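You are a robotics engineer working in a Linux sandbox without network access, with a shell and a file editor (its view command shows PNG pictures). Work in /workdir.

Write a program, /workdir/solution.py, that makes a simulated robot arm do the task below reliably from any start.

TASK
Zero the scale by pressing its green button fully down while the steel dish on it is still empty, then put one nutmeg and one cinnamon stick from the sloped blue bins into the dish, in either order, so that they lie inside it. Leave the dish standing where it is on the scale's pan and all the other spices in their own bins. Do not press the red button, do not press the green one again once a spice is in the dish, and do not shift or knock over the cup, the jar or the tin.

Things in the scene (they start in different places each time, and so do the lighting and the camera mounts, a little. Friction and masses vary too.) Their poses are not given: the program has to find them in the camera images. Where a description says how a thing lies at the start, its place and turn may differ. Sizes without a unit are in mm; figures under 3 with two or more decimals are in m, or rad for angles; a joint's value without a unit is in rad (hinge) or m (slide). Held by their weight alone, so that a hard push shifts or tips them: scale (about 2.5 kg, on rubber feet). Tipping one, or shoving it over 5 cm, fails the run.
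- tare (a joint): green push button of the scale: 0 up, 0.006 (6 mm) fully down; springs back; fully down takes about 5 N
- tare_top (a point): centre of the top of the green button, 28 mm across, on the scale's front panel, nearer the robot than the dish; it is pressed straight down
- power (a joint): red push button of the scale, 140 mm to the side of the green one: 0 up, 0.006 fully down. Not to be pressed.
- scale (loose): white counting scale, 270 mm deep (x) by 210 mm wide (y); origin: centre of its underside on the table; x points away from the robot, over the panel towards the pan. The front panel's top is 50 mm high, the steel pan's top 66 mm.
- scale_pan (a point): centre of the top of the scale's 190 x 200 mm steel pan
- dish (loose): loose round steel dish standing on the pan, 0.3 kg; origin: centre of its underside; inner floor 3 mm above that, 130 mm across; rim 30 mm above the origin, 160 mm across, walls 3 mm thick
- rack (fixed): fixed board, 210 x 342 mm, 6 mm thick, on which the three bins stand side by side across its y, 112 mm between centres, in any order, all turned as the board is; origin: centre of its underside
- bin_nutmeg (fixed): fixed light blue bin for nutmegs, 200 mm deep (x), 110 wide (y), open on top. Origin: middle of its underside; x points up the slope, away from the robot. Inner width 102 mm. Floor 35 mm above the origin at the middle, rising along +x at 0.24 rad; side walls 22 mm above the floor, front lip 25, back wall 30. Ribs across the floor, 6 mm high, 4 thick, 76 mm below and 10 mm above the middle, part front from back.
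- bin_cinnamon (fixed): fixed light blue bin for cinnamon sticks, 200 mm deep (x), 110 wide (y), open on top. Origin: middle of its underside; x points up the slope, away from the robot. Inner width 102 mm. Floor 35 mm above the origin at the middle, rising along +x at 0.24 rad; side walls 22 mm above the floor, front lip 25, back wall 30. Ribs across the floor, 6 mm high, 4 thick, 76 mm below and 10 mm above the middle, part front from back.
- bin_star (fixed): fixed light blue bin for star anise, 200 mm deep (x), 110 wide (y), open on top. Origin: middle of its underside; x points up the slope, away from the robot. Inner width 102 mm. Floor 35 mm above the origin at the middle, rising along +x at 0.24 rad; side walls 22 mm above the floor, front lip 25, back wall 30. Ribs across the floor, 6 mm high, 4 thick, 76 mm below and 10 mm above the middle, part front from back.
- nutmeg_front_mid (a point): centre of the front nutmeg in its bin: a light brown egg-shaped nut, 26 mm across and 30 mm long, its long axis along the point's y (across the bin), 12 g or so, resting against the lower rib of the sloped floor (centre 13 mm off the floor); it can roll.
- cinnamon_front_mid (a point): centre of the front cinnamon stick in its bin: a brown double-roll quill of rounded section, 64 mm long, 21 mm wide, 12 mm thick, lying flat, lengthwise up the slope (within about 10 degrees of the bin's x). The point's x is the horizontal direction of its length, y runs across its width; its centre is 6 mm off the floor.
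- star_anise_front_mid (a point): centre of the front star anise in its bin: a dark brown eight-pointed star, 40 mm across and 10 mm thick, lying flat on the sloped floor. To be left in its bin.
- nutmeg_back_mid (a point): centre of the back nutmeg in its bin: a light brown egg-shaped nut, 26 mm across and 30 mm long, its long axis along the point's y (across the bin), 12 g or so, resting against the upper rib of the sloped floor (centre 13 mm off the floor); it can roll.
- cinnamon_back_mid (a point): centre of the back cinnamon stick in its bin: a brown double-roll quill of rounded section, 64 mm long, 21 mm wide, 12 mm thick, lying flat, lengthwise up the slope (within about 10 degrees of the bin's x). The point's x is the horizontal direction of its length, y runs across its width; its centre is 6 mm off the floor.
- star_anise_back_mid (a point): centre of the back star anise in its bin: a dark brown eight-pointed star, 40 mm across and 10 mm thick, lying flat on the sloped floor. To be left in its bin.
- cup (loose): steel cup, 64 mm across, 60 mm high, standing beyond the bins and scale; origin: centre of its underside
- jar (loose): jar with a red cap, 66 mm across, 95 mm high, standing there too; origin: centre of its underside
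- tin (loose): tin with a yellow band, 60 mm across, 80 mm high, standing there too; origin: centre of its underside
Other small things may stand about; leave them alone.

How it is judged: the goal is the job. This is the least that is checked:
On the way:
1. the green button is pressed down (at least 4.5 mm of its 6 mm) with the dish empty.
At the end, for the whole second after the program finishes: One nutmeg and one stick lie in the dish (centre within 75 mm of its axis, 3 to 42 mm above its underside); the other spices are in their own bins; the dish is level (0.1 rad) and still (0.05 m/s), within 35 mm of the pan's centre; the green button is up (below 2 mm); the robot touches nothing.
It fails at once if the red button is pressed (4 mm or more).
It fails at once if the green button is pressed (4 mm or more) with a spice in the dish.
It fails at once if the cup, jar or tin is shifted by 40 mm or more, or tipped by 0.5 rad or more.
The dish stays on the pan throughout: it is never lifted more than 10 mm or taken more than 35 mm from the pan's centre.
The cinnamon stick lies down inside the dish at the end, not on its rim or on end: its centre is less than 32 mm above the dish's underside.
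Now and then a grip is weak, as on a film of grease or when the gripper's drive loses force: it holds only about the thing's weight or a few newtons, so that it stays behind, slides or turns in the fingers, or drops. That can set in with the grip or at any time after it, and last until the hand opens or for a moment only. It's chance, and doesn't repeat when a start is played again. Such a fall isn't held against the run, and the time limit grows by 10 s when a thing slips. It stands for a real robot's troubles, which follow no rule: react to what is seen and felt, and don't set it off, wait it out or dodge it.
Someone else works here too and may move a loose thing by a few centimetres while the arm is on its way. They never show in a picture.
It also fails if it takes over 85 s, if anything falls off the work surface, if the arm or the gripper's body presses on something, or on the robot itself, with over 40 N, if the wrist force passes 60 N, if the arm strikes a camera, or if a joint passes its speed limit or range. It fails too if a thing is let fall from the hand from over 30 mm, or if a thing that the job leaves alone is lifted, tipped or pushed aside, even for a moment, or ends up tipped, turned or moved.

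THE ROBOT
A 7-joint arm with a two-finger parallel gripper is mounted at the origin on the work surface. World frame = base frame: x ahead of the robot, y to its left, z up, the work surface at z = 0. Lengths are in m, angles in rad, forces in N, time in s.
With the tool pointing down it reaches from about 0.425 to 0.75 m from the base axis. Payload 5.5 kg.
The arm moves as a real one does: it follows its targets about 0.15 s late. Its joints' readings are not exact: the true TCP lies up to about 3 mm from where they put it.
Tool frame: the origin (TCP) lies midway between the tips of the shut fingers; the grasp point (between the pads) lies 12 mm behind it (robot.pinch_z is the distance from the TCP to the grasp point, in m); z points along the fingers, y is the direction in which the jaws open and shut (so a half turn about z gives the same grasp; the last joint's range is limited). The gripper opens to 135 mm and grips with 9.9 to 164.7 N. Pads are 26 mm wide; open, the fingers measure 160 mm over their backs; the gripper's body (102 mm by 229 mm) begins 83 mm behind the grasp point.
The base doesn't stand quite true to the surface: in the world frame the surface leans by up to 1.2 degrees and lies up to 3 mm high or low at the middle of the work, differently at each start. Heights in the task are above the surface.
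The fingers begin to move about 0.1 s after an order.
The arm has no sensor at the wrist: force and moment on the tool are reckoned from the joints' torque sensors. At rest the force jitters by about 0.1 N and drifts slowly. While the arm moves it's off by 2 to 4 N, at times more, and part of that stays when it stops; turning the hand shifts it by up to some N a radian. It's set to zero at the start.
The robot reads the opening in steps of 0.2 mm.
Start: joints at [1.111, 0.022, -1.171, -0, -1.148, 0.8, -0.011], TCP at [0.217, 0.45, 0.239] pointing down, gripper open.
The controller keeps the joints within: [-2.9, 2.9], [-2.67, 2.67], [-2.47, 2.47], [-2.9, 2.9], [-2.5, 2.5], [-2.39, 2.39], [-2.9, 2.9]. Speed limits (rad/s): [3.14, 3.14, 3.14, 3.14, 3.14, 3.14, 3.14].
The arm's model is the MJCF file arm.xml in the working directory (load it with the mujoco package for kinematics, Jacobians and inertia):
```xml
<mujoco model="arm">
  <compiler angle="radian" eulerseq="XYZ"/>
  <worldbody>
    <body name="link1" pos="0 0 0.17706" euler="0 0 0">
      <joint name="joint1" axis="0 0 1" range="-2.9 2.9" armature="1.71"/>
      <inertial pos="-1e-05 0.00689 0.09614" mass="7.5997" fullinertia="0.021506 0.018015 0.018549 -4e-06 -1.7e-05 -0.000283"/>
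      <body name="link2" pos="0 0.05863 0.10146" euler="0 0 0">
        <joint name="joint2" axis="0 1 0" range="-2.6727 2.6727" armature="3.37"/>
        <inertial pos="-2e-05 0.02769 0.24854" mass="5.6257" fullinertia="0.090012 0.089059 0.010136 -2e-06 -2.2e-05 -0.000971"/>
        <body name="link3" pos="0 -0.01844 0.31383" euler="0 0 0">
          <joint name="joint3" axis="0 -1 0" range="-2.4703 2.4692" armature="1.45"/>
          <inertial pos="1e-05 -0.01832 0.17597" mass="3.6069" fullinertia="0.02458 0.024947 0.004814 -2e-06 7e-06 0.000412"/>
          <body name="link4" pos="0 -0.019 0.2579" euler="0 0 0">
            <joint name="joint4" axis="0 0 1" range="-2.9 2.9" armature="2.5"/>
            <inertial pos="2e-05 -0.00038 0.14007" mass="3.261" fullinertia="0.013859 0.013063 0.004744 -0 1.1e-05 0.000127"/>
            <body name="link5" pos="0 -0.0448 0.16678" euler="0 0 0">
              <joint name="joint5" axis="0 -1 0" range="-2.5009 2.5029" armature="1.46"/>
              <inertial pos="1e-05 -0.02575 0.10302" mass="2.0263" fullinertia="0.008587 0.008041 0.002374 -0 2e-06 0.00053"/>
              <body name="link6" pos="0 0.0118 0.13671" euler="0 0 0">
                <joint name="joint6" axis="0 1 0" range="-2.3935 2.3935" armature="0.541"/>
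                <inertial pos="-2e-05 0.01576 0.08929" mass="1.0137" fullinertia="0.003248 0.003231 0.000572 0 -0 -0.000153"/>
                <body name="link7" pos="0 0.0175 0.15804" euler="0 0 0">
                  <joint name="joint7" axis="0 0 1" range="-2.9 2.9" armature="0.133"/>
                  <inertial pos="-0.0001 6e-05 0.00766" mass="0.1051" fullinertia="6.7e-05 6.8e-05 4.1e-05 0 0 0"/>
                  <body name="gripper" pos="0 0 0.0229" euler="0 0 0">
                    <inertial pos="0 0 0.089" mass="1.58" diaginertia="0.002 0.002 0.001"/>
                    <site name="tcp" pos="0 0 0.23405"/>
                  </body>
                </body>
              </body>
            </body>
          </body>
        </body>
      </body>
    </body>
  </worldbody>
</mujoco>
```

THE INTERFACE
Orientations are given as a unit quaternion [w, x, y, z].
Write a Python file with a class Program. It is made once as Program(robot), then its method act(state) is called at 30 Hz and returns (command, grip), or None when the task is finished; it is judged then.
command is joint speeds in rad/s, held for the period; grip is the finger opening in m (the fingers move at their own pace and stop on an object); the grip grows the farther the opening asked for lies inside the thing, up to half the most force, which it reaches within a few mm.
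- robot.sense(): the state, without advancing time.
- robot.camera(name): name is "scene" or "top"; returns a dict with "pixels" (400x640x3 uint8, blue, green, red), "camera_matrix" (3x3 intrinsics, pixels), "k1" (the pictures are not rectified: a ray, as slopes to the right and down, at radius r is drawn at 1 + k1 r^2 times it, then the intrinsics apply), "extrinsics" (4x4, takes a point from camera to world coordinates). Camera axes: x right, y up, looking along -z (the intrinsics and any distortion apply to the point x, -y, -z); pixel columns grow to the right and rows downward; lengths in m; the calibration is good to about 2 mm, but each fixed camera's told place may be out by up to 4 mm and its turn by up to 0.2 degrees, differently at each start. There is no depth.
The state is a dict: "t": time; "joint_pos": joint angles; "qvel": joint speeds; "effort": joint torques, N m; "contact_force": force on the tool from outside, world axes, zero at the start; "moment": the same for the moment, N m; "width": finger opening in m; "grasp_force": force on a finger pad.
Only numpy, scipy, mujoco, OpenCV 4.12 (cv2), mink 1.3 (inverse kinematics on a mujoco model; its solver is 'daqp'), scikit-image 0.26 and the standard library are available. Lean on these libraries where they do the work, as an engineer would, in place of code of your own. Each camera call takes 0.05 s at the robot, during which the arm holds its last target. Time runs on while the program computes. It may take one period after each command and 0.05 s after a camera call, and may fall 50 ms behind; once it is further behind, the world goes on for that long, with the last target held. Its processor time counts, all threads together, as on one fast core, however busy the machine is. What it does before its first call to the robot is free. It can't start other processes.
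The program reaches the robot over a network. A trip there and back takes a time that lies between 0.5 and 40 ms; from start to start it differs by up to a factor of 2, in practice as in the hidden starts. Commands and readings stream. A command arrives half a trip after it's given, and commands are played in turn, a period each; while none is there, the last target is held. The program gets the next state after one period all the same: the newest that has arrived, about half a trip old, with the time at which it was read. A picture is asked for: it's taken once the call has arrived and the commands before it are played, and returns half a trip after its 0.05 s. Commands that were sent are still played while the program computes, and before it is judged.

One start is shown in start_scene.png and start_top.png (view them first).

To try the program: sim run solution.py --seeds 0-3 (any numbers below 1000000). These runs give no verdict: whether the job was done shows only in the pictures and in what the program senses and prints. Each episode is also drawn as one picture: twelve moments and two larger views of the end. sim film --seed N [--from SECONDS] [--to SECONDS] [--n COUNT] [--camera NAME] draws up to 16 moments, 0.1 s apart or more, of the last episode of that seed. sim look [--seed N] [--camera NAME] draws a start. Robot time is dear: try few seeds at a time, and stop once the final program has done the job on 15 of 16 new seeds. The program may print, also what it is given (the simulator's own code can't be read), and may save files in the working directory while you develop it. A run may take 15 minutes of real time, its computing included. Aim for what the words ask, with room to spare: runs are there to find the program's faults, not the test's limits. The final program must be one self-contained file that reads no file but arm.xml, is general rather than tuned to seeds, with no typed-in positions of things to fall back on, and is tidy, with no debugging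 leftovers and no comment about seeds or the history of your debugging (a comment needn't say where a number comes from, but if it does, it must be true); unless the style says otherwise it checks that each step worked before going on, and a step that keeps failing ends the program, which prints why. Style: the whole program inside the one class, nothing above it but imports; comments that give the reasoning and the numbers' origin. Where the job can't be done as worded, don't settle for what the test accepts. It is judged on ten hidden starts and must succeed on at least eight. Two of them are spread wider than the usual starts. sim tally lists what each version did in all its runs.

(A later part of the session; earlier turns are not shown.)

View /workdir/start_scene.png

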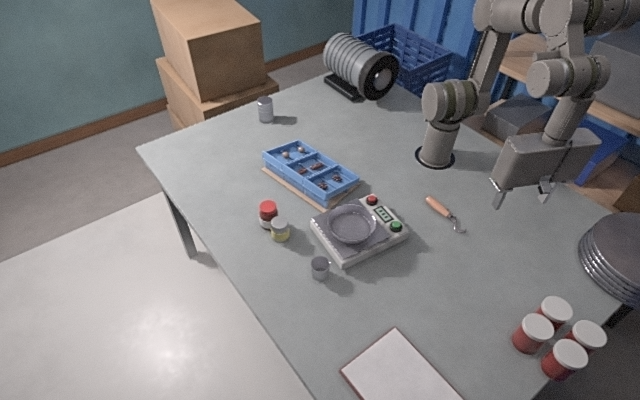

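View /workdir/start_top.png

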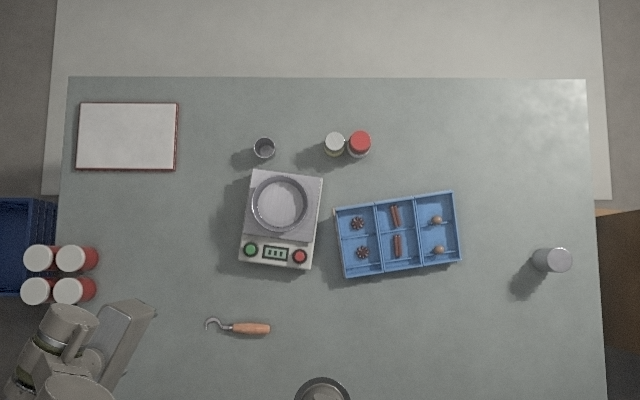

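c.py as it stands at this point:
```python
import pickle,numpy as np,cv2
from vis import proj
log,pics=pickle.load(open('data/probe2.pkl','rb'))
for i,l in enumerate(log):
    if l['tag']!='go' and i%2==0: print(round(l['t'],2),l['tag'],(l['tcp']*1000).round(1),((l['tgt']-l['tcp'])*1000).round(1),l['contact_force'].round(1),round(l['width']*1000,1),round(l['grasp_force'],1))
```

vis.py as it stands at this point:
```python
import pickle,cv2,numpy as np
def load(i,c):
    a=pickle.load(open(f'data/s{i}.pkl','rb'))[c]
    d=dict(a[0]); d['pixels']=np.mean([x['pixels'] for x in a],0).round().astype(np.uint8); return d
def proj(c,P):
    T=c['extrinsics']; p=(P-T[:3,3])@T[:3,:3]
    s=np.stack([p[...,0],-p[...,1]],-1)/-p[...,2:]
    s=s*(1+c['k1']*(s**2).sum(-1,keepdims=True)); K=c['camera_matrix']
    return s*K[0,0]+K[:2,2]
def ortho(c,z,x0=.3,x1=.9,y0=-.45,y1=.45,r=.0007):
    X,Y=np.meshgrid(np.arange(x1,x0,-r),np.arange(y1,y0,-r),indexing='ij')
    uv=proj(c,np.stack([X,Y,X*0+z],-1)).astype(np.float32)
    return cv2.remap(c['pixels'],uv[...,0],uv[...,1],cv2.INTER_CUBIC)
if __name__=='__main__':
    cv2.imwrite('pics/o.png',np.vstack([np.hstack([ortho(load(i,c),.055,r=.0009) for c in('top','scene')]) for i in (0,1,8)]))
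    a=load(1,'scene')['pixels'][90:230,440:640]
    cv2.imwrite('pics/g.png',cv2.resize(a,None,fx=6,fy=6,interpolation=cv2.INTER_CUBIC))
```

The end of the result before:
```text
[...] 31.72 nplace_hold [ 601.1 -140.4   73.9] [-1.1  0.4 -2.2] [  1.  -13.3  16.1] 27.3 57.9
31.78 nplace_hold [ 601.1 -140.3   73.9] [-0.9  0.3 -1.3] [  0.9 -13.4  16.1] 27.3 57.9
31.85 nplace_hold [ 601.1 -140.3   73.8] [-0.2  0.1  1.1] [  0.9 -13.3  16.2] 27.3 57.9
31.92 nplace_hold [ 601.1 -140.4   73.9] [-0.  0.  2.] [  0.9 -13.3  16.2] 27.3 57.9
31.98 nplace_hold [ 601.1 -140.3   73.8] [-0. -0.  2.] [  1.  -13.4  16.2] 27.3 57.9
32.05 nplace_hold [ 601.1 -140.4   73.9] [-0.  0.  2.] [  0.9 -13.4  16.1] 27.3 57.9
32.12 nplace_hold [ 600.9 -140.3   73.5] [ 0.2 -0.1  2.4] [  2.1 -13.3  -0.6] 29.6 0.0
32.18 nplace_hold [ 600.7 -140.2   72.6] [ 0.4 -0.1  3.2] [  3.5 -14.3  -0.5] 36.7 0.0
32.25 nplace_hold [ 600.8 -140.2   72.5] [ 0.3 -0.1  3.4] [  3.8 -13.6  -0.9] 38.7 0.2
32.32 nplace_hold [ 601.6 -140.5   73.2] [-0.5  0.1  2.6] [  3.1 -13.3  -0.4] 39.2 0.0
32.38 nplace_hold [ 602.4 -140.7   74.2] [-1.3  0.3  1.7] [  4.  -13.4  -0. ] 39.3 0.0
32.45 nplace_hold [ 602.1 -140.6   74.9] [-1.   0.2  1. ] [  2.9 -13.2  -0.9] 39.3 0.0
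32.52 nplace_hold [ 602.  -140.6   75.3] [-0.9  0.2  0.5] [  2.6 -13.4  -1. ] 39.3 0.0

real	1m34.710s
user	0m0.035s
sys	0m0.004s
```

```bash
cd /workdir; cat > c.py <<'E'
import pickle,numpy as np,cv2
from vis import proj
log,pics=pickle.load(open('data/probe2.pkl','rb'))
T=np.array([l['t'] for l in log]);out=[]
for n,(t,s,st) in pics.items():
    p=log[np.argmin(abs(T-st['t']))]['tcp']
    if n=='end':p=np.array([.6,-.11,.07]);s=t
    u,v=proj(s,p);im=cv2.warpAffine(s['pixels'],np.array([[4,0,200-4*u],[0,4,220-4*v]]),(400,400),flags=cv2.INTER_CUBIC)
    cv2.circle(im,(200,220),2,(0,255,255));cv2.putText(im,n,(5,20),0,.7,(0,255,255));out.append(im)
out+= [out[0]*0]*(-len(out)%4)
cv2.imwrite('pics/o.png',np.vstack([np.hstack(out[i:i+4]) for i in range(0,len(out),4)]))
E
python c.py
```

View /workdir/pics/o.png

View /workdir/pics/film_13_0.png

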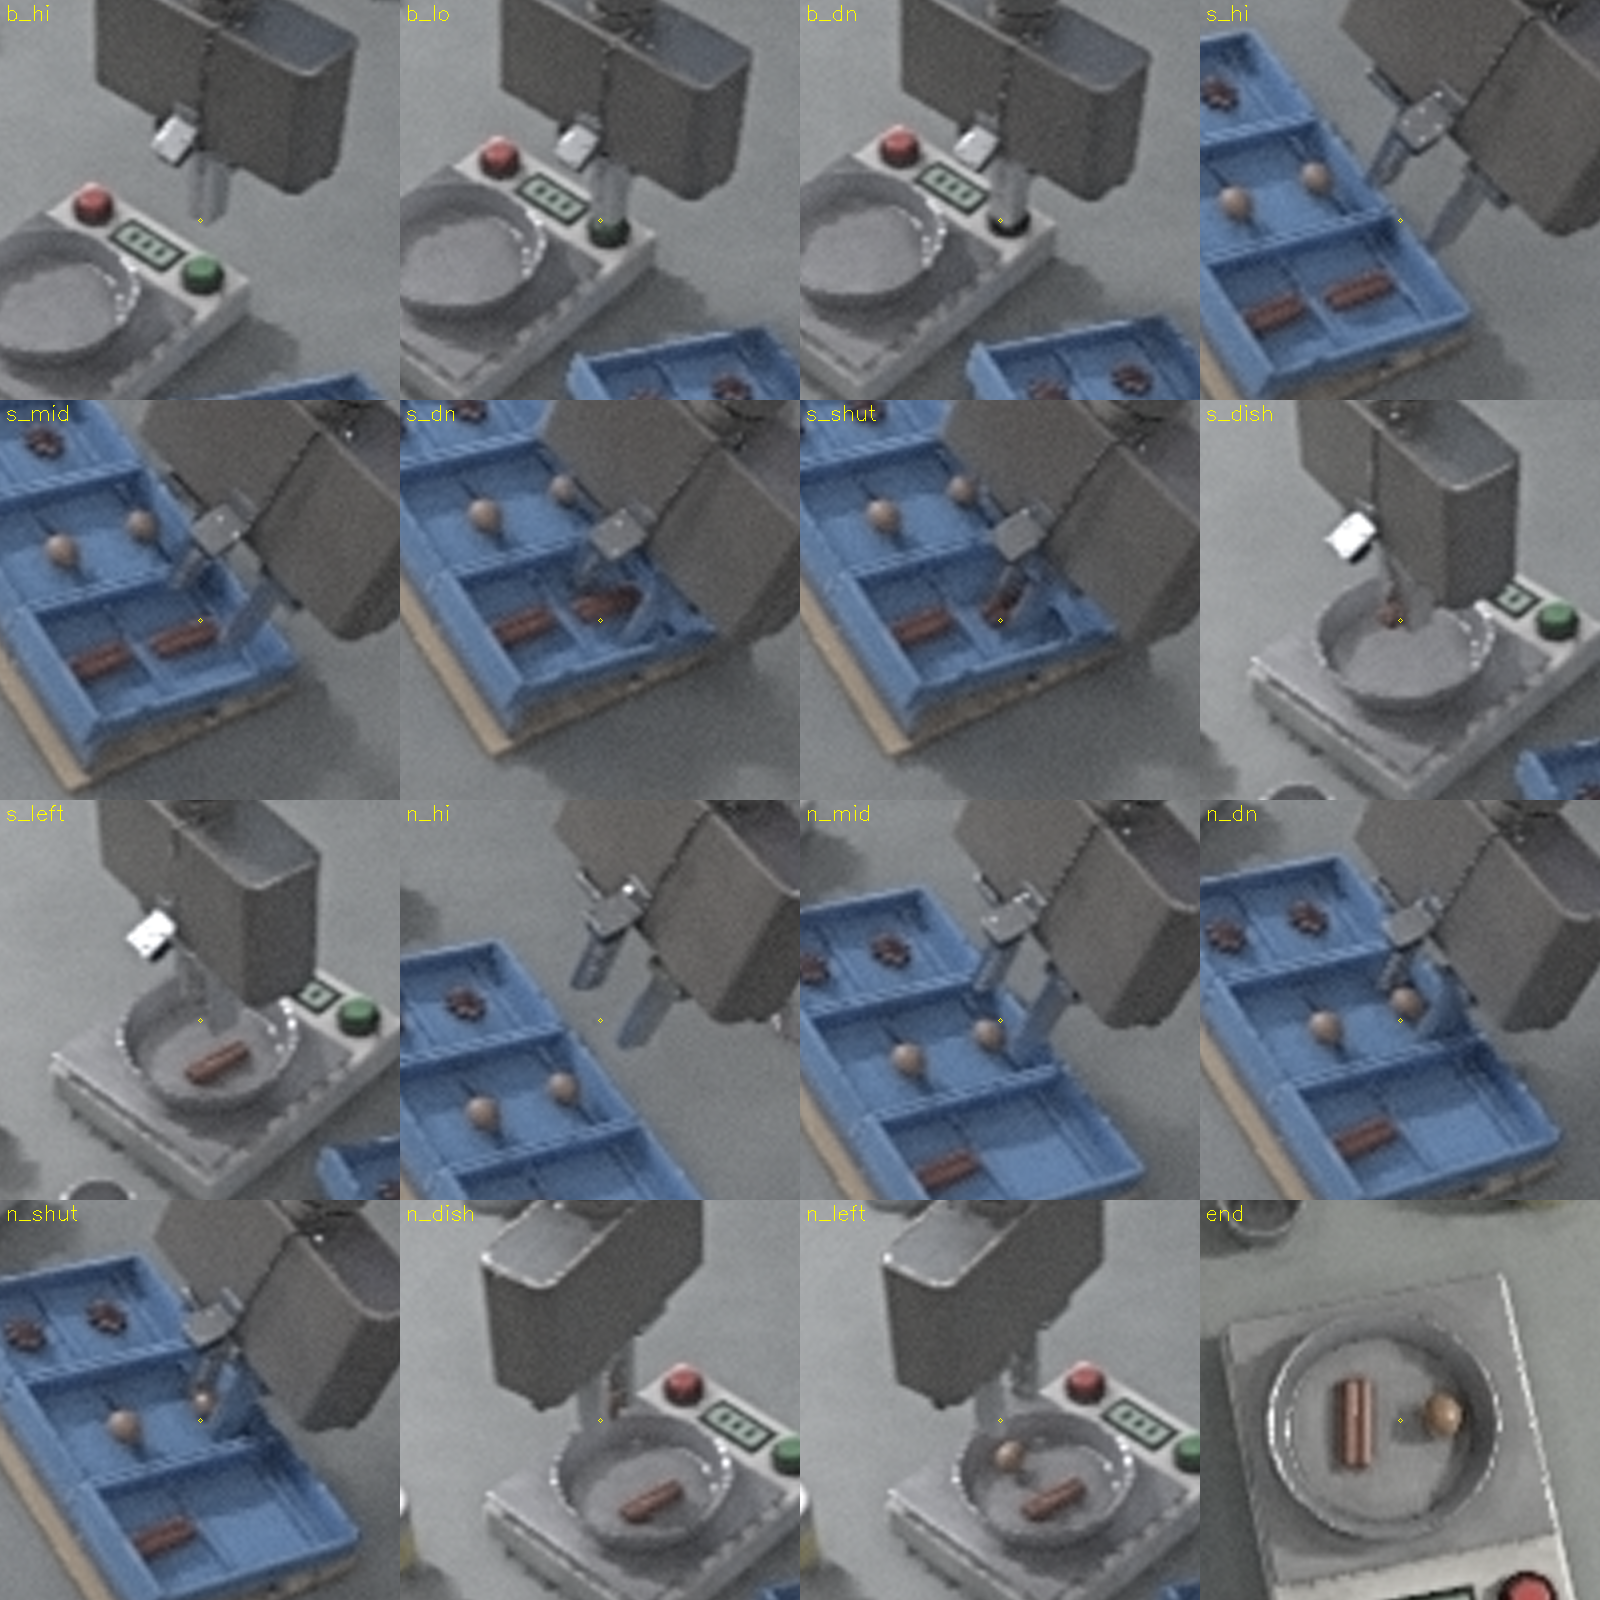

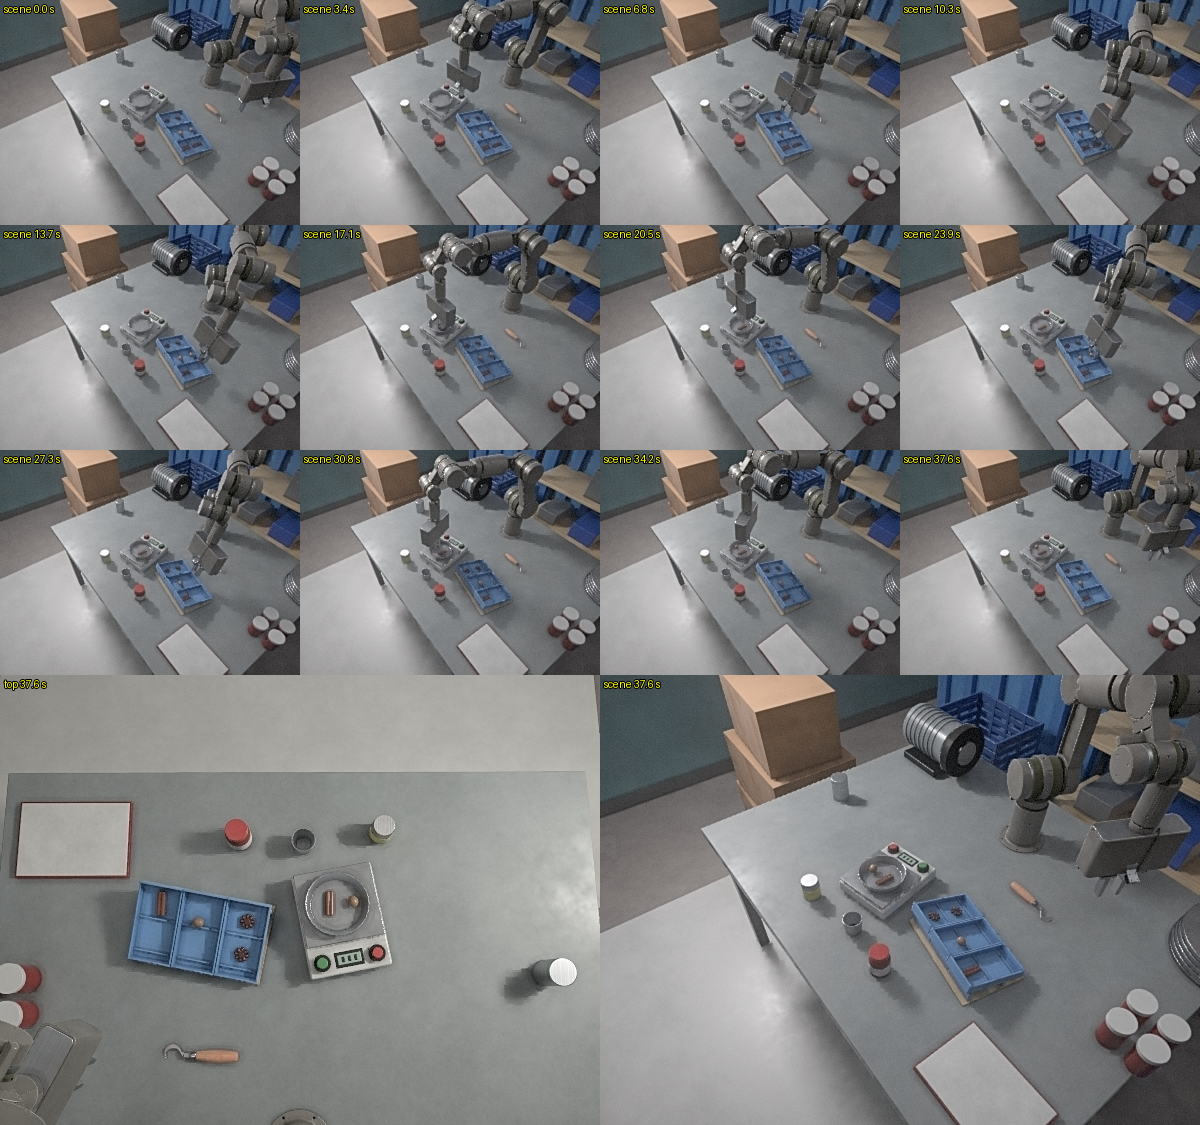

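```bash
cd /workdir; cat > per.py <<'E'
import cv2, numpy as np, pickle, time
from scipy.optimize import least_squares
from scipy import ndimage
class P:
    SLOPE=.24;FLOOR=.041;BUTTON_Z=.068;PAN_Z=.066;CELL=.002;PLANE_Z=.05
    @staticmethod
    def develop(shots):
        pixels = np.mean([shot["pixels"] for shot in shots], axis=0, dtype=np.float32)
        grey = np.median(pixels[100:300:4, 160:480:4].reshape(-1, 3), axis=0)
        return dict(shots[-1], pixels=pixels / grey)
    @staticmethod
    def project(view, points):
        pose, matrix = view["extrinsics"], view["camera_matrix"]
        local = (points - pose[:3, 3]) @ pose[:3, :3]
        slopes = local[..., :2] * (1, -1) / -local[..., 2:]
        slopes *= 1 + view["k1"] * (slopes ** 2).sum(-1, keepdims=True)
        return slopes * (matrix[0, 0], matrix[1, 1]) + matrix[:2, 2]
    @staticmethod
    def at_height(xy, z):
        return np.concatenate([xy, np.broadcast_to(z, xy.shape[:-1])[..., None]], axis=-1)
    def grid(self, centre, half_x, half_y):
        xs, ys = (np.arange(-half, half + 1e-6, self.CELL) for half in (half_x, half_y))
        return np.stack(np.meshgrid(xs, ys, indexing="ij"), axis=-1) + centre
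    def rectify(self, view, xy, z):
        pixel = self.project(view, self.at_height(xy, z)).astype(np.float32)
        return cv2.remap(view["pixels"], pixel, None, cv2.INTER_CUBIC, borderMode=cv2.BORDER_REPLICATE)
    @staticmethod
    def along_ray(view, xy, z_from, z_to):
        eye = view["extrinsics"][:3, 3]
        return eye[:2] + (xy - eye[:2]) * np.asarray((z_to - eye[2]) / (z_from - eye[2]))[..., None]
    @staticmethod
    def axes(yaw):
        return np.array([[np.cos(yaw), np.sin(yaw)], [-np.sin(yaw), np.cos(yaw)]])
    @staticmethod
    def spot(score, xy, allowed=True):
        score = cv2.GaussianBlur(score, (0, 0), 2) * allowed
        peak = np.unravel_index(score.argmax(), score.shape)
        weight = np.maximum(score - score[peak] / 2, 0) * (np.linalg.norm(xy - xy[peak], axis=-1) < 0.024)
        return np.tensordot(weight, xy, 2) / (weight.sum() + 1e-9), score[peak]
    def buttons(self, view, xy):
        blue, green, red = cv2.split(self.rectify(view, xy, self.BUTTON_Z))
        g, gs = self.spot(green - np.maximum(red, blue), xy)
        away = xy - g
        r, rs = self.spot(red - np.maximum(green, blue), xy, (abs(np.linalg.norm(away, axis=-1) - 0.14) < 0.015) & (away[..., 1] < -0.07))
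        return g,r,gs,rs
    def find_dish(self, view, guess, reach):
        score = 0
        xy = self.grid(guess, reach + 0.086, reach + 0.086)
        ring = self.grid((0, 0), 0.086, 0.086).astype(np.float32)
        radius = np.linalg.norm(ring, axis=-1) + 1e-6
        for z, size, blur in ((self.PAN_Z + 0.03, 0.0785, 0.003), (self.PAN_Z + 0.003, 0.065, 0.002)):
            grey = cv2.GaussianBlur(self.rectify(view, xy, z).mean(-1), (0, 0), 0.8)
            edge = cv2.Sobel(grey, -1, 0, 1) + 1j * cv2.Sobel(grey, -1, 1, 0)
            edge = edge ** 2 / (abs(edge) ** 2 + 0.3 ** 2)
            want = np.exp(-0.5 * ((radius - size) / blur) ** 2) * ((ring[..., 0] + 1j * ring[..., 1]) / radius) ** 2
            want /= abs(want).sum()
            for part in (np.real, np.imag):
                score = score + cv2.matchTemplate(part(edge).astype(np.float32), part(want).astype(np.float32), cv2.TM_CCORR)
        best = np.unravel_index(score.argmax(), score.shape)
        return xy[best] + 0.086, score[best]
    def find_rack(self, view, xy):
        blue, _, red = cv2.split(self.rectify(view, xy, self.PLANE_Z))
        mask = (cv2.GaussianBlur(blue - red, (0, 0), 1) > 0.25).astype(np.uint8)
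        outline = max(cv2.findContours(mask, cv2.RETR_EXTERNAL, cv2.CHAIN_APPROX_NONE)[0], key=cv2.contourArea)[:, 0]
        edge = xy[outline[:, 1], outline[:, 0]]
        centre, sides, degrees = cv2.minAreaRect(edge.astype(np.float32))
        yaw = (np.radians(degrees + 90 * (sides[0] > sides[1])) + np.pi / 2) % np.pi - np.pi / 2
        corners = np.array([(u, v, z) for u, top in ((-0.1, 0.0415), (0.1, 0.0955)) for v in (-0.167, 0.167) for z in (0.006, top)])
        def misfit(fit):
            seen = self.along_ray(view, fit[:2] + corners[:, :2] @ self.axes(fit[2]), corners[:, 2], self.PLANE_Z)
            sides = ConvexHull(seen).equations
            return (edge @ sides[:, :2].T + sides[:, 2]).max(axis=1) - fit[3]
        fit = least_squares(misfit, [*centre, yaw, 0], loss="soft_l1", f_scale=0.002, max_nfev=15)
        return fit.x, np.median(abs(fit.fun))
    def brown(self, view, xy, z):
        image = self.rectify(view, xy, z)
        brown = cv2.GaussianBlur(image[..., 2] - image[..., 0], (0, 0), 1)
        ground = cv2.morphologyEx(brown, cv2.MORPH_OPEN, np.ones((31, 31)))
        mask = (brown > (ground + 0.25) / 2).astype(np.uint8)
        mask = cv2.morphologyEx(mask, cv2.MORPH_OPEN, cv2.getStructuringElement(cv2.MORPH_ELLIPSE, (5, 5)))
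        return mask, image, brown
from scipy.spatial import ConvexHull
if __name__=='__main__':
  p=P();out=[];np.set_printoptions(suppress=True,linewidth=200)
  for i in range(12):
    d=pickle.load(open(f'data/s{i}.pkl','rb'));t0=time.time()
    top=p.develop(d['top'][:2]);sc=p.develop(d['scene'][:2])
    xy=p.grid((.58,0),.32,.6)
    g,r,gs,rs=p.buttons(top,xy);yaw=np.arctan2(*(g-r)[::-1])-np.pi/2
    pan=(g+r)/2+.137*p.axes(yaw)[0]
    dish,ds=p.find_dish(top,pan,.04);d2,ds2=p.find_dish(sc,dish,.06)
    g2,r2,gs2,rs2=p.buttons(sc,p.grid((g+r)/2,.08,.16))
    rk,res=p.find_rack(top,xy)
    mask,im,br=p.brown(top,xy,.05)
    print(i,'btn',np.linalg.norm(g-r).round(4),np.round([gs,rs,gs2,rs2],2),((g2-g)*1e3).round(),'dish',(p.axes(yaw)@(dish-pan)*1e3).round(),ds.round(2),((d2-dish)*1e3).round(),ds2.round(2),'rack',rk.round(4),res.round(4),round(time.time()-t0,2))
    L,n=ndimage.label(mask)
    for k in range(1,n+1):
        q=xy[L==k];c=q.mean(0);u=p.axes(rk[2])@(c-rk[:2])
        if abs(u[0])<.1 and abs(u[1])<.167:
            z=.041+u[0]*.245+.01;u=p.axes(rk[2])@(p.along_ray(top,c,.05,z)-rk[:2])
            w,v=np.linalg.eigh(np.cov(q.T));print('    ',(u*1e3).round(),(4e3*w**.5).round(1),im[L==k].mean(0).round(2),br[L==k].max().round(2))
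    o=np.clip(im*128,0,255).astype(np.uint8);o[(mask-cv2.erode(mask,np.ones((3,3))))>0]=(0,255,255)
    def px(a): return tuple(np.round((a-xy[0,0])[::-1]/.002).astype(int))
    cv2.circle(o,px(p.along_ray(top,dish,.096,.05)),40,(0,0,255));cv2.circle(o,px(p.along_ray(top,g,.068,.05)),2,(0,0,255))
    out.append(o[::-1,::-1])
  cv2.imwrite('pics/o.png',np.vstack([np.hstack(out[i*3:i*3+3]) for i in range(4)]))
  log,pics=pickle.load(open('data/probe2.pkl','rb'))
  for n,(t,s,st) in pics.items():
    print(n,p.find_dish(p.develop([s]),np.array([.6,-.11]),.06),st['moment'].round(2),st['contact_force'].round(1))
  top=p.develop([pics['end'][0]]);xy=p.grid((.6,-.11),.07,.07);mask,im,br=p.brown(top,xy,.077);L,n=ndimage.label(mask)
  for k in range(1,n+1):
    q=xy[L==k];print(q.mean(0),4e3*np.linalg.eigh(np.cov(q.T))[0]**.5,im[L==k].mean(0),br[L==k].max())
  for l in log:
    if 'stouch' in l['tag'] or 'ntouch' in l['tag']: print(l['moment'].round(2),l['grasp_force'].__round__(1),end=';')
E
python per.py
```

View /workdir/pics/o.png

```text
0 btn 0.1402 [0.3  0.69 0.2  0.43] [-14.  -4.] dish [-5.  7.] 0.89 [-12.  -8.] 0.76 rack [ 0.5274  0.2547 -0.1913 -0.0049] 0.001 0.16
     [ -32. -117.] [31.5 33.2] [0.47 0.45 0.54] 0.16
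     [-58.   2.] [25.6 28.6] [0.74 0.77 0.86] 0.31
     [-28. 108.] [26.8 67. ] [0.52 0.52 0.66] 0.29
     [  51. -119.] [31.7 33.1] [0.48 0.46 0.56] 0.17
     [26.  5.] [24.8 29.1] [0.74 0.77 0.85] 0.29
     [ 57. 106.] [28.  71.3] [0.52 0.52 0.68] 0.3
1 btn 0.1408 [0.29 0.7  0.17 0.32] [ 6. -6.] dish [2. 4.] 0.77 [ 4. -8.] 1.38 rack [ 0.5905 -0.102   0.1789 -0.0042] 0.0016 0.13
     [-34. 107.] [31.9 33. ] [0.66 0.63 0.71] 0.18
     [-31.  -3.] [25.6 68. ] [0.75 0.74 0.88] 0.33
     [ -60. -104.] [26.3 28.6] [0.93 0.95 1.02] 0.32
     [ 49. 110.] [32.7 33.5] [0.67 0.63 0.72] 0.18
     [53.  6.] [26.  69.6] [0.74 0.73 0.88] 0.34
     [  23. -112.] [25.  29.5] [0.95 0.97 1.03] 0.3
2 btn 0.1397 [0.32 0.68 0.21 0.39] [-3.  9.] dish [4. 1.] 0.85 [-6. 14.] 1.11 rack [ 0.5764  0.2102 -0.1647 -0.0045] 0.0009 0.12
     [ -29. -110.] [27.  65.2] [0.63 0.62 0.77] 0.32
     [-59.   3.] [24.1 28.9] [0.81 0.84 0.92] 0.32
     [-33. 107.] [31.9 36.1] [0.49 0.46 0.55] 0.18
     [  55. -116.] [26.1 69.5] [0.63 0.63 0.78] 0.3
     [25.  2.] [25.8 30.4] [0.81 0.83 0.9 ] 0.32
     [ 50. 108.] [33.5 36.4] [0.51 0.48 0.58] 0.19
3 btn 0.1405 [0.31 0.58 0.27 0.46] [1. 3.] dish [ 4. -1.] 1.29 [-2.  4.] 0.95 rack [ 0.5685 -0.1327  0.0325 -0.0061] 0.0016 0.12
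     [ -59. -114.] [22.7 29. ] [0.77 0.8  0.88] 0.31
     [-30. 106.] [25.3 64.6] [0.62 0.63 0.77] 0.28
     [-33.  -4.] [31.4 34.2] [0.52 0.49 0.58] 0.19
     [  24. -108.] [25.3 31.4] [0.78 0.8  0.88] 0.33
     [ 54. 112.] [24.9 66.1] [0.67 0.67 0.81] 0.27
     [50.  3.] [32. 33.] [0.53 0.5  0.6 ] 0.19
4 btn 0.1403 [0.31 0.74 0.18 0.4 ] [-2. -5.] dish [-3.  8.] 1.01 [-2. -4.] 1.12 rack [ 0.5502  0.096  -0.1702 -0.005 ] 0.0013 0.13
     [-58.  -4.] [24.5 29.2] [0.78 0.82 0.92] 0.34
     [ -33. -116.] [32.2 33.8] [0.51 0.49 0.59] 0.2
     [-28. 112.] [25.9 64.7] [0.58 0.58 0.74] 0.31
     [25.  7.] [26.8 29.2] [0.78 0.81 0.9 ] 0.34
     [  51. -114.] [32.4 35.9] [0.53 0.5  0.6 ] 0.2
     [ 55. 115.] [25.7 69.2] [0.6  0.6  0.75] 0.29
5 btn 0.1405 [0.32 0.69 0.23 0.37] [-3. -4.] dish [2. 0.] 1.03 [-2. -4.] 1.44 rack [ 0.4684 -0.1499 -0.091  -0.0038] 0.0008 0.13
     [ -29. -117.] [25.2 64.9] [0.8  0.79 0.94] 0.31
     [-60. 108.] [24.9 28.8] [0.85 0.87 0.95] 0.33
     [-33.   3.] [31.3 32.8] [0.61 0.57 0.66] 0.2
     [  53. -113.] [25.7 67.4] [0.78 0.77 0.91] 0.31
     [ 23. 118.] [24.9 29.8] [0.84 0.86 0.94] 0.32
     [49. -2.] [32.4 34.6] [0.61 0.57 0.66] 0.21
6 btn 0.1404 [0.29 0.61 0.21 0.46] [ 3. -2.] dish [-6. -0.] 0.98 [8. 0.] 0.75 rack [ 0.532   0.1165 -0.0489 -0.0037] 0.0011 0.13
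     [-59.   2.] [24.2 27.1] [0.76 0.78 0.85] 0.26
     [ -29. -115.] [24.5 65.6] [0.55 0.54 0.67] 0.24
     [-33. 109.] [30.  33.1] [0.51 0.47 0.54] 0.1
     [26.  6.] [24.5 27. ] [0.76 0.78 0.85] 0.25
     [  54. -112.] [23.9 67.5] [0.55 0.53 0.66] 0.22
     [ 52. 115.] [29.6 31.3] [0.51 0.49 0.57] 0.11
7 btn 0.1409 [0.31 0.66 0.26 0.51] [-6. -1.] dish [-2.  2.] 1.3 [-8.  0.] 1.03 rack [ 0.6009 -0.1426 -0.1121 -0.0072] 0.0021 0.14
     [ -58. -116.] [23.5 28.1] [0.77 0.8  0.87] 0.3
     [-33.  -5.] [32.1 33.4] [0.55 0.52 0.6 ] 0.18
     [-29. 108.] [26.  66.1] [0.56 0.56 0.72] 0.32
     [  25. -106.] [25.3 30. ] [0.82 0.84 0.91] 0.32
     [49.  4.] [32.3 33.8] [0.53 0.51 0.6 ] 0.19
     [ 54. 107.] [25.  71.5] [0.57 0.58 0.73] 0.31
8 btn 0.1407 [0.36 0.73 0.24 0.45] [ 2. -2.] dish [2. 0.] 0.99 [ 0. -2.] 0.84 rack [ 0.4763  0.1396  0.1145 -0.0041] 0.0007 0.13
     [-58.  -2.] [24.6 30.9] [0.73 0.77 0.86] 0.33
     [-32. 104.] [32.5 35.2] [0.44 0.42 0.51] 0.18
     [ -28. -117.] [26.3 64.7] [0.53 0.54 0.7 ] 0.31
     [26. -1.] [25.2 30.7] [0.76 0.78 0.86] 0.33
     [ 51. 104.] [32.3 36. ] [0.45 0.43 0.53] 0.18
     [  55. -115.] [26.4 67.7] [0.57 0.58 0.74] 0.32
9 btn 0.1399 [0.31 0.58 0.24 0.4 ] [-5.  4.] dish [-1. -2.] 1.1 [-6.  6.] 1.32 rack [ 0.569  -0.1072  0.1115 -0.004 ] 0.0014 0.13
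     [-61.   7.] [24.2 27.1] [0.85 0.85 0.93] 0.28
     [-34. 109.] [30.4 32.6] [0.59 0.54 0.64] 0.18
     [ -31. -110.] [26.1 67.3] [0.78 0.75 0.89] 0.29
     [24.  3.] [24.8 30.5] [0.86 0.86 0.93] 0.3
     [ 49. 106.] [31.5 33.9] [0.57 0.52 0.61] 0.18
     [  52. -117.] [26.3 67.5] [0.72 0.7  0.85] 0.31
10 btn 0.1397 [0.28 0.61 0.17 0.35] [2. 2.] dish [0. 2.] 0.96 [2. 4.] 0.91 rack [ 0.4992  0.1764 -0.1377 -0.0051] 0.001 0.13
     [-58.   6.] [23.9 28.3] [0.78 0.81 0.89] 0.29
     [ -32. -112.] [30.5 32.2] [0.55 0.51 0.58] 0.13
     [-27. 106.] [26.2 65. ] [0.56 0.56 0.68] 0.25
     [26.  1.] [24.  28.8] [0.76 0.78 0.85] 0.26
     [  51. -120.] [28.6 33. ] [0.54 0.51 0.59] 0.13
     [ 57. 104.] [26.7 67.7] [0.55 0.56 0.69] 0.25
11 btn 0.1403 [0.29 0.61 0.19 0.31] [ 6. -0.] dish [-2. -0.] 0.94 [ 6. -2.] 1.26 rack [ 0.5509  0.198  -0.1854 -0.0055] 0.0007 0.12
     [ -33. -117.] [31.5 33.8] [0.49 0.46 0.55] 0.17
     [-29.  -5.] [25.9 64.6] [0.6  0.59 0.72] 0.26
     [-58. 111.] [23.7 28.8] [0.74 0.75 0.82] 0.26
     [  50. -114.] [32.9 34.5] [0.5  0.46 0.56] 0.18
     [54. -7.] [26.8 66.2] [0.56 0.55 0.69] 0.27
     [ 24. 116.] [24.7 28.7] [0.73 0.74 0.82] 0.27
b_hi (array([ 0.586, -0.104]), np.float32(0.7436062)) [-0.38 -0.93  0.26] [ 5.6 -2.5 -1.3]
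b_lo (array([ 0.578, -0.106]), np.float32(0.7742071)) [-0.57 -0.91  0.28] [ 5.4 -3.9 -1.8]
b_dn (array([ 0.584, -0.104]), np.float32(0.72582954)) [0.89 0.59 0.22] [-0.5  1.1 26.6]
s_hi (array([ 0.578, -0.104]), np.float32(0.7393425)) [-0.93 -0.62  0.21] [ 6.2 -5.9  0. ]
s_mid (array([ 0.578, -0.106]), np.float32(0.742493)) [-0.96 -0.46  0.13] [ 5.1 -5.5  2.4]
s_dn (array([ 0.578, -0.106]), np.float32(0.7619722)) [-1.53  0.52  0.11] [ -5.1 -10.1  27.9]
s_shut (array([ 0.578, -0.106]), np.float32(0.73626506)) [-0.91 -0.78  0.25] [ 6.9 -5.4  1.7]
s_dish (array([ 0.578, -0.104]), np.float32(0.5607558)) [-0.91 -0.71  0.27] [ 4.3 -5.5 -0.4]
s_left (array([ 0.578, -0.1  ]), np.float32(0.6522607)) [-0.59 -0.93  0.3 ] [ 5.5 -3.6 -0.2]
n_hi (array([ 0.578, -0.098]), np.float32(0.77306056)) [-0.83 -0.59  0.22] [ 6.2 -5.9 -1.3]
n_mid (array([ 0.578, -0.098]), np.float32(0.7620263)) [-0.97 -0.6   0.2 ] [ 6. -6.  1.]
n_dn (array([ 0.578, -0.1  ]), np.float32(0.76485693)) [-1.56  0.67  0.09] [-3.7 -9.4 22.5]
n_shut (array([ 0.578, -0.098]), np.float32(0.77361345)) [-0.91 -0.41  0.2 ] [ 0.7 -5.8 22.9]
n_dish (array([ 0.578, -0.098]), np.float32(0.65493715)) [-2.08 -0.75  0.61] [  4.1 -12.5  -1.2]
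n_left (array([ 0.578, -0.098]), np.float32(0.69215983)) [-2.17 -0.48  0.65] [  2.7 -13.   -0.3]
end (array([ 0.578, -0.1  ]), np.float32(0.757435)) [-0.11  0.37 -0.09] [-2.5 -0.5  1.4]
[ 0.59761219 -0.07911357] [26.54066904 70.40608869] [0.691502   0.74943113 0.93321514] 0.3139215
[ 0.60304    -0.13946286] [27.88274211 32.12831901] [0.6741613 0.7777953 0.9226057] 0.36576587
[-1.12 -0.34  0.09] 0.0;[-1.12 -0.33  0.09] 0.0;[-1.13 -0.36  0.1 ] 0.0;[-1.1  -0.4   0.11] 0.0;[-1.06 -0.47  0.14] 0.0;[-1.03 -0.49  0.14] 0.0;[-1.06 -0.44  0.13] 0.0;[-1.07 -0.44  0.1 ] 0.0;[-1.1  -0.49  0.15] 0.0;[-1.07 -0.5   0.17] 0.0;[-1.07 -0.47  0.14] 0.0;[-1.08 -0.44  0.13] 0.0;[-1.12 -0.46  0.12] 0.0;[-1.14 -0.43  0.1 ] 0.0;[-1.16 -0.45  0.1 ] 0.0;[-1.18 -0.45  0.1 ] 0.0;[-1.19 -0.45  0.1 ] 0.0;[-1.2  -0.44  0.1 ] 0.0;[-1.2  -0.46  0.09] 0.0;[-1.22 -0.47  0.1 ] 0.0;[-1.22 -0.44  0.1 ] 0.0;[-1.24 -0.47  0.1 ] 0.0;[-1.3  -0.38  0.08] 0.0;[-1.35 -0.43  0.08] 0.0;[-1.29 -0.34  0.04] 0.0;[-1.2  -0.35  0.06] 0.0;[-1.18 -0.38  0.09] 0.0;[-1.13 -0.44  0.11] 0.0;[-1.14 -0.5   0.14] 0.0;[-1.17 -0.48  0.11] 0.0;[-1.17 -0.48  0.11] 0.0;[-1.19 -0.51  0.13] 0.0;[-1.24 -0.5   0.12] 0.0;[-1.24 -0.52  0.11] 0.0;[-1.22 -0.49  0.11] 0.0;[-1.21 -0.49  0.11] 0.0;[-1.19 -0.49  0.12] 0.0;[-1.11 -0.49  0.13] 0.0;[-1.06 -0.5   0.14] 0.0;[-1.05 -0.47  0.12] 0.0;[-1.08 -0.45  0.11] 0.0;[-1.07 -0.49  0.11] 0.0;[-1.1  -0.49  0.14] 0.0;[-1.13 -0.53  0.13] 0.0;[-1.12 -0.57  0.14] 0.0;[-1.15 -0.53  0.14] 0.0;[-1.1  -0.52  0.13] 0.0;[-1.11 -0.51  0.14] 0.0;[-1.12 -0.51  0.12] 0.0;[-1.08 -0.49  0.15] 0.0;[-1.21  0.04  0.16] 5.2;[-1.14 -0.02  0.16] 7.2;[-1.12 -0.04  0.16] 9.1;[-1.08 -0.08  0.16] 10.6;[-1.09 -0.07  0.15] 11.4;[-1.61  0.49  0.08] 12.7;[-1.57  0.49  0.09] 12.9;[-1.54  0.48  0.1 ] 13.1;[-1.53  0.49  0.1 ] 13.1;[-1.53  0.5   0.1 ] 13.2;[-1.54  0.48  0.11] 13.2;[-1.53  0.49  0.11] 13.2;[-1.53  0.5   0.1 ] 13.2;[-1.52  0.48  0.11] 13.2;[-1.51  0.49  0.1 ] 13.2;[-1.01 -0.5   0.17] 0.0;[-1.05 -0.56  0.18] 0.0;[-1.17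 -0.6   0.18] 0.0;[-1.2  -0.51  0.17] 0.0;[-1.25 -0.5   0.14] 0.0;[-1.24 -0.44  0.13] 0.0;[-1.29 -0.49  0.13] 0.0;[-1.27 -0.45  0.13] 0.0;[-1.26 -0.47  0.15] 0.0;[-1.26 -0.46  0.14] 0.0;[-1.27 -0.49  0.14] 0.0;[-1.26 -0.5   0.12] 0.0;[-1.27 -0.47  0.15] 0.0;[-1.24 -0.49  0.13] 0.0;[-1.25 -0.48  0.13] 0.0;[-1.26 -0.48  0.14] 0.0;[-1.25 -0.49  0.13] 0.0;[-1.27 -0.49  0.15] 0.0;[-1.25 -0.5   0.15] 0.0;[-1.23 -0.51  0.14] 0.0;[-1.29 -0.54  0.14] 0.0;[-1.31 -0.56  0.14] 0.0;[-1.28 -0.59  0.16] 0.0;[-1.31 -0.58  0.17] 0.0;[-1.37 -0.54  0.13] 0.0;[-1.4  -0.65  0.18] 0.0;[-1.41 -0.6   0.16] 0.0;[-1.44 -0.59  0.13] 0.0;[-1.45 -0.54  0.13] 0.0;[-1.38 -0.48  0.12] 0.1;[-1.32 -0.29  0.15] 2.4;[-1.23 -0.13  0.18] 4.0;[-1.25 -0.    0.19] 5.5;[-1.29  0.2   0.21] 7.2;[-1.35  0.39  0.18] 8.7;[-1.39  0.5   0.13] 9.7;[-1.45  0.56  0.1 ] 10.3;[-1.47  0.61  0.12] 10.6;[-1.47  0.63  0.11] 10.8;[-1.48  0.64  0.09] 10.9;[-1.54  0.64  0.09] 11.0;[-1.53  0.66  0.09] 11.0;[-1.53  0.67  0.11] 11.0;[-1.53  0.68  0.09] 11.0;[-1.54  0.66  0.09] 11.0;[-1.55  0.66  0.09] 11.1;
```

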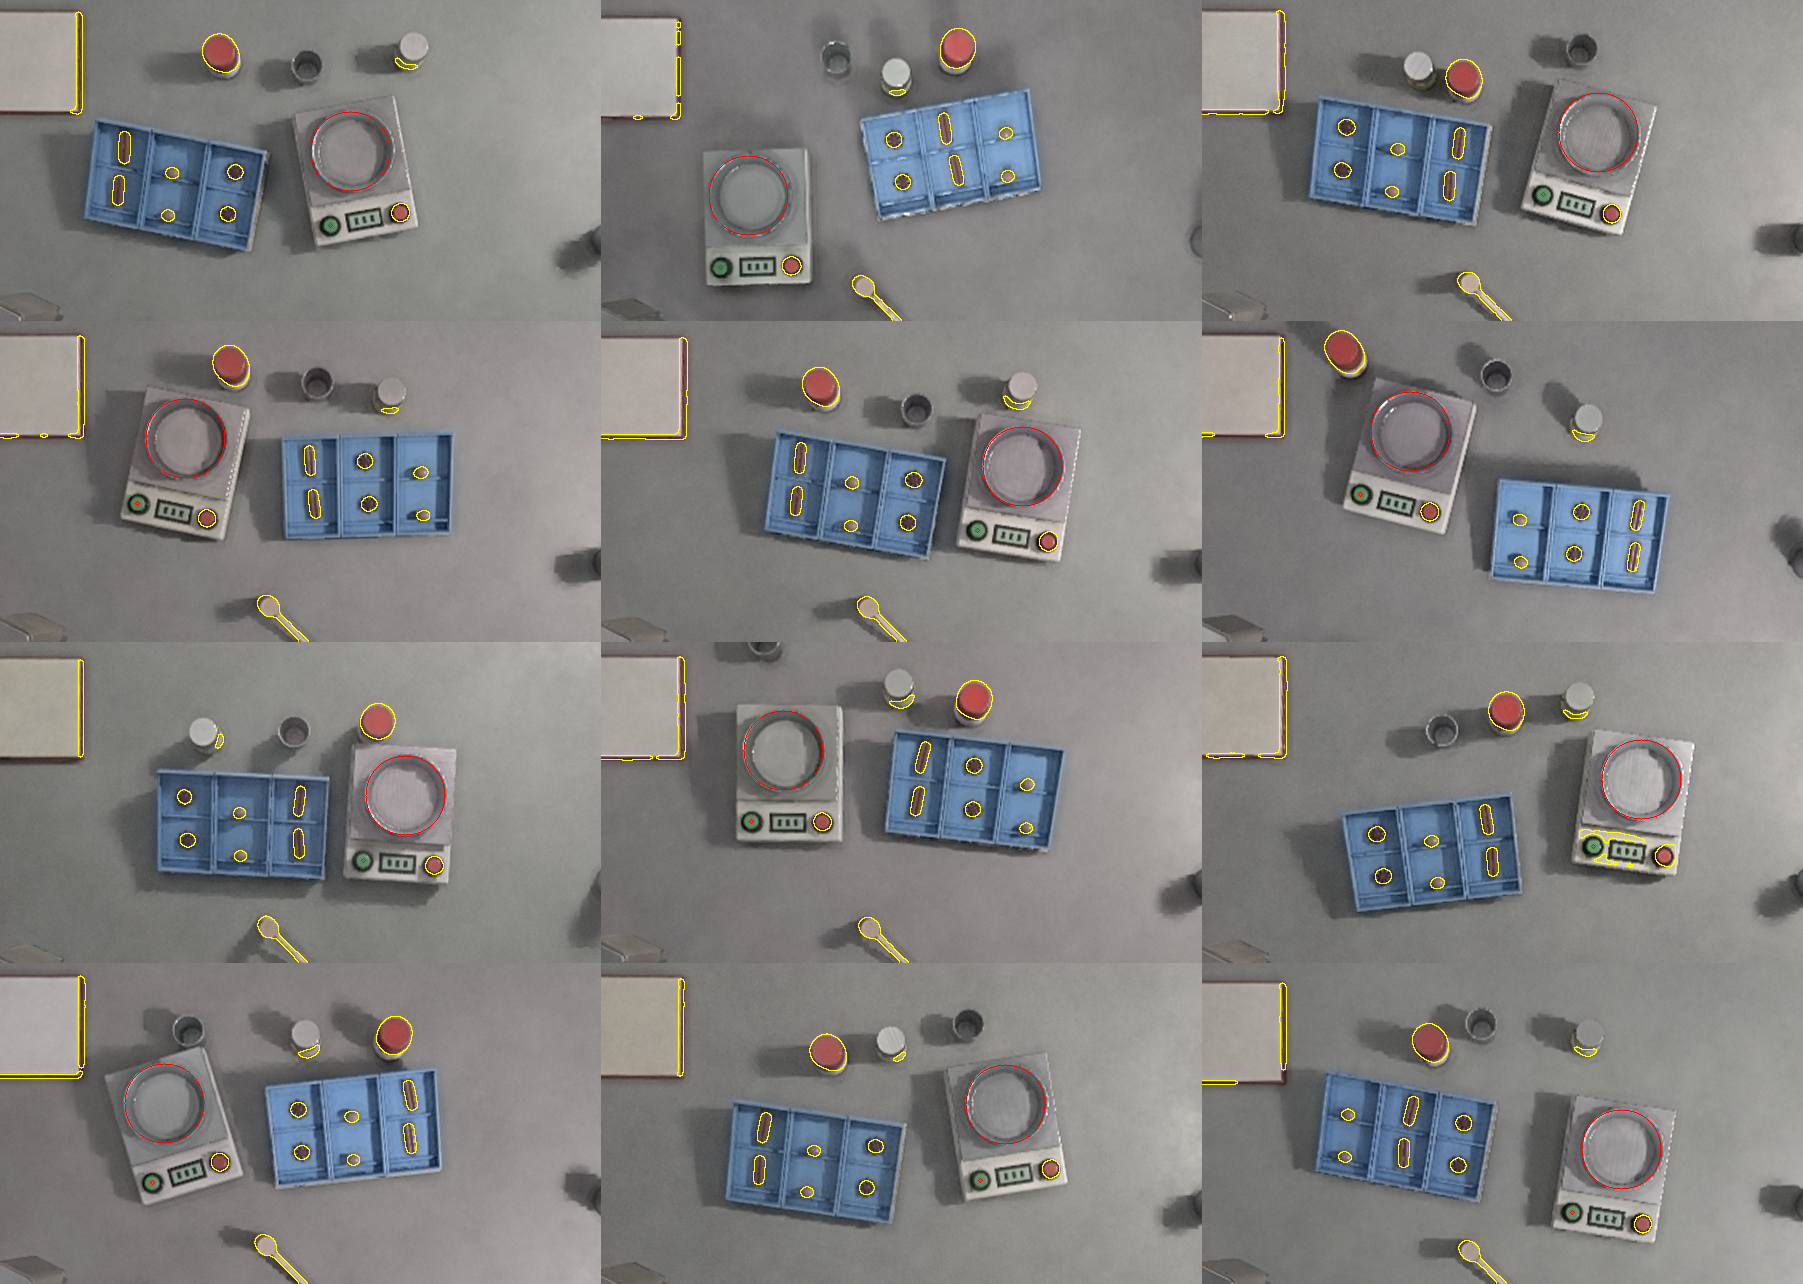

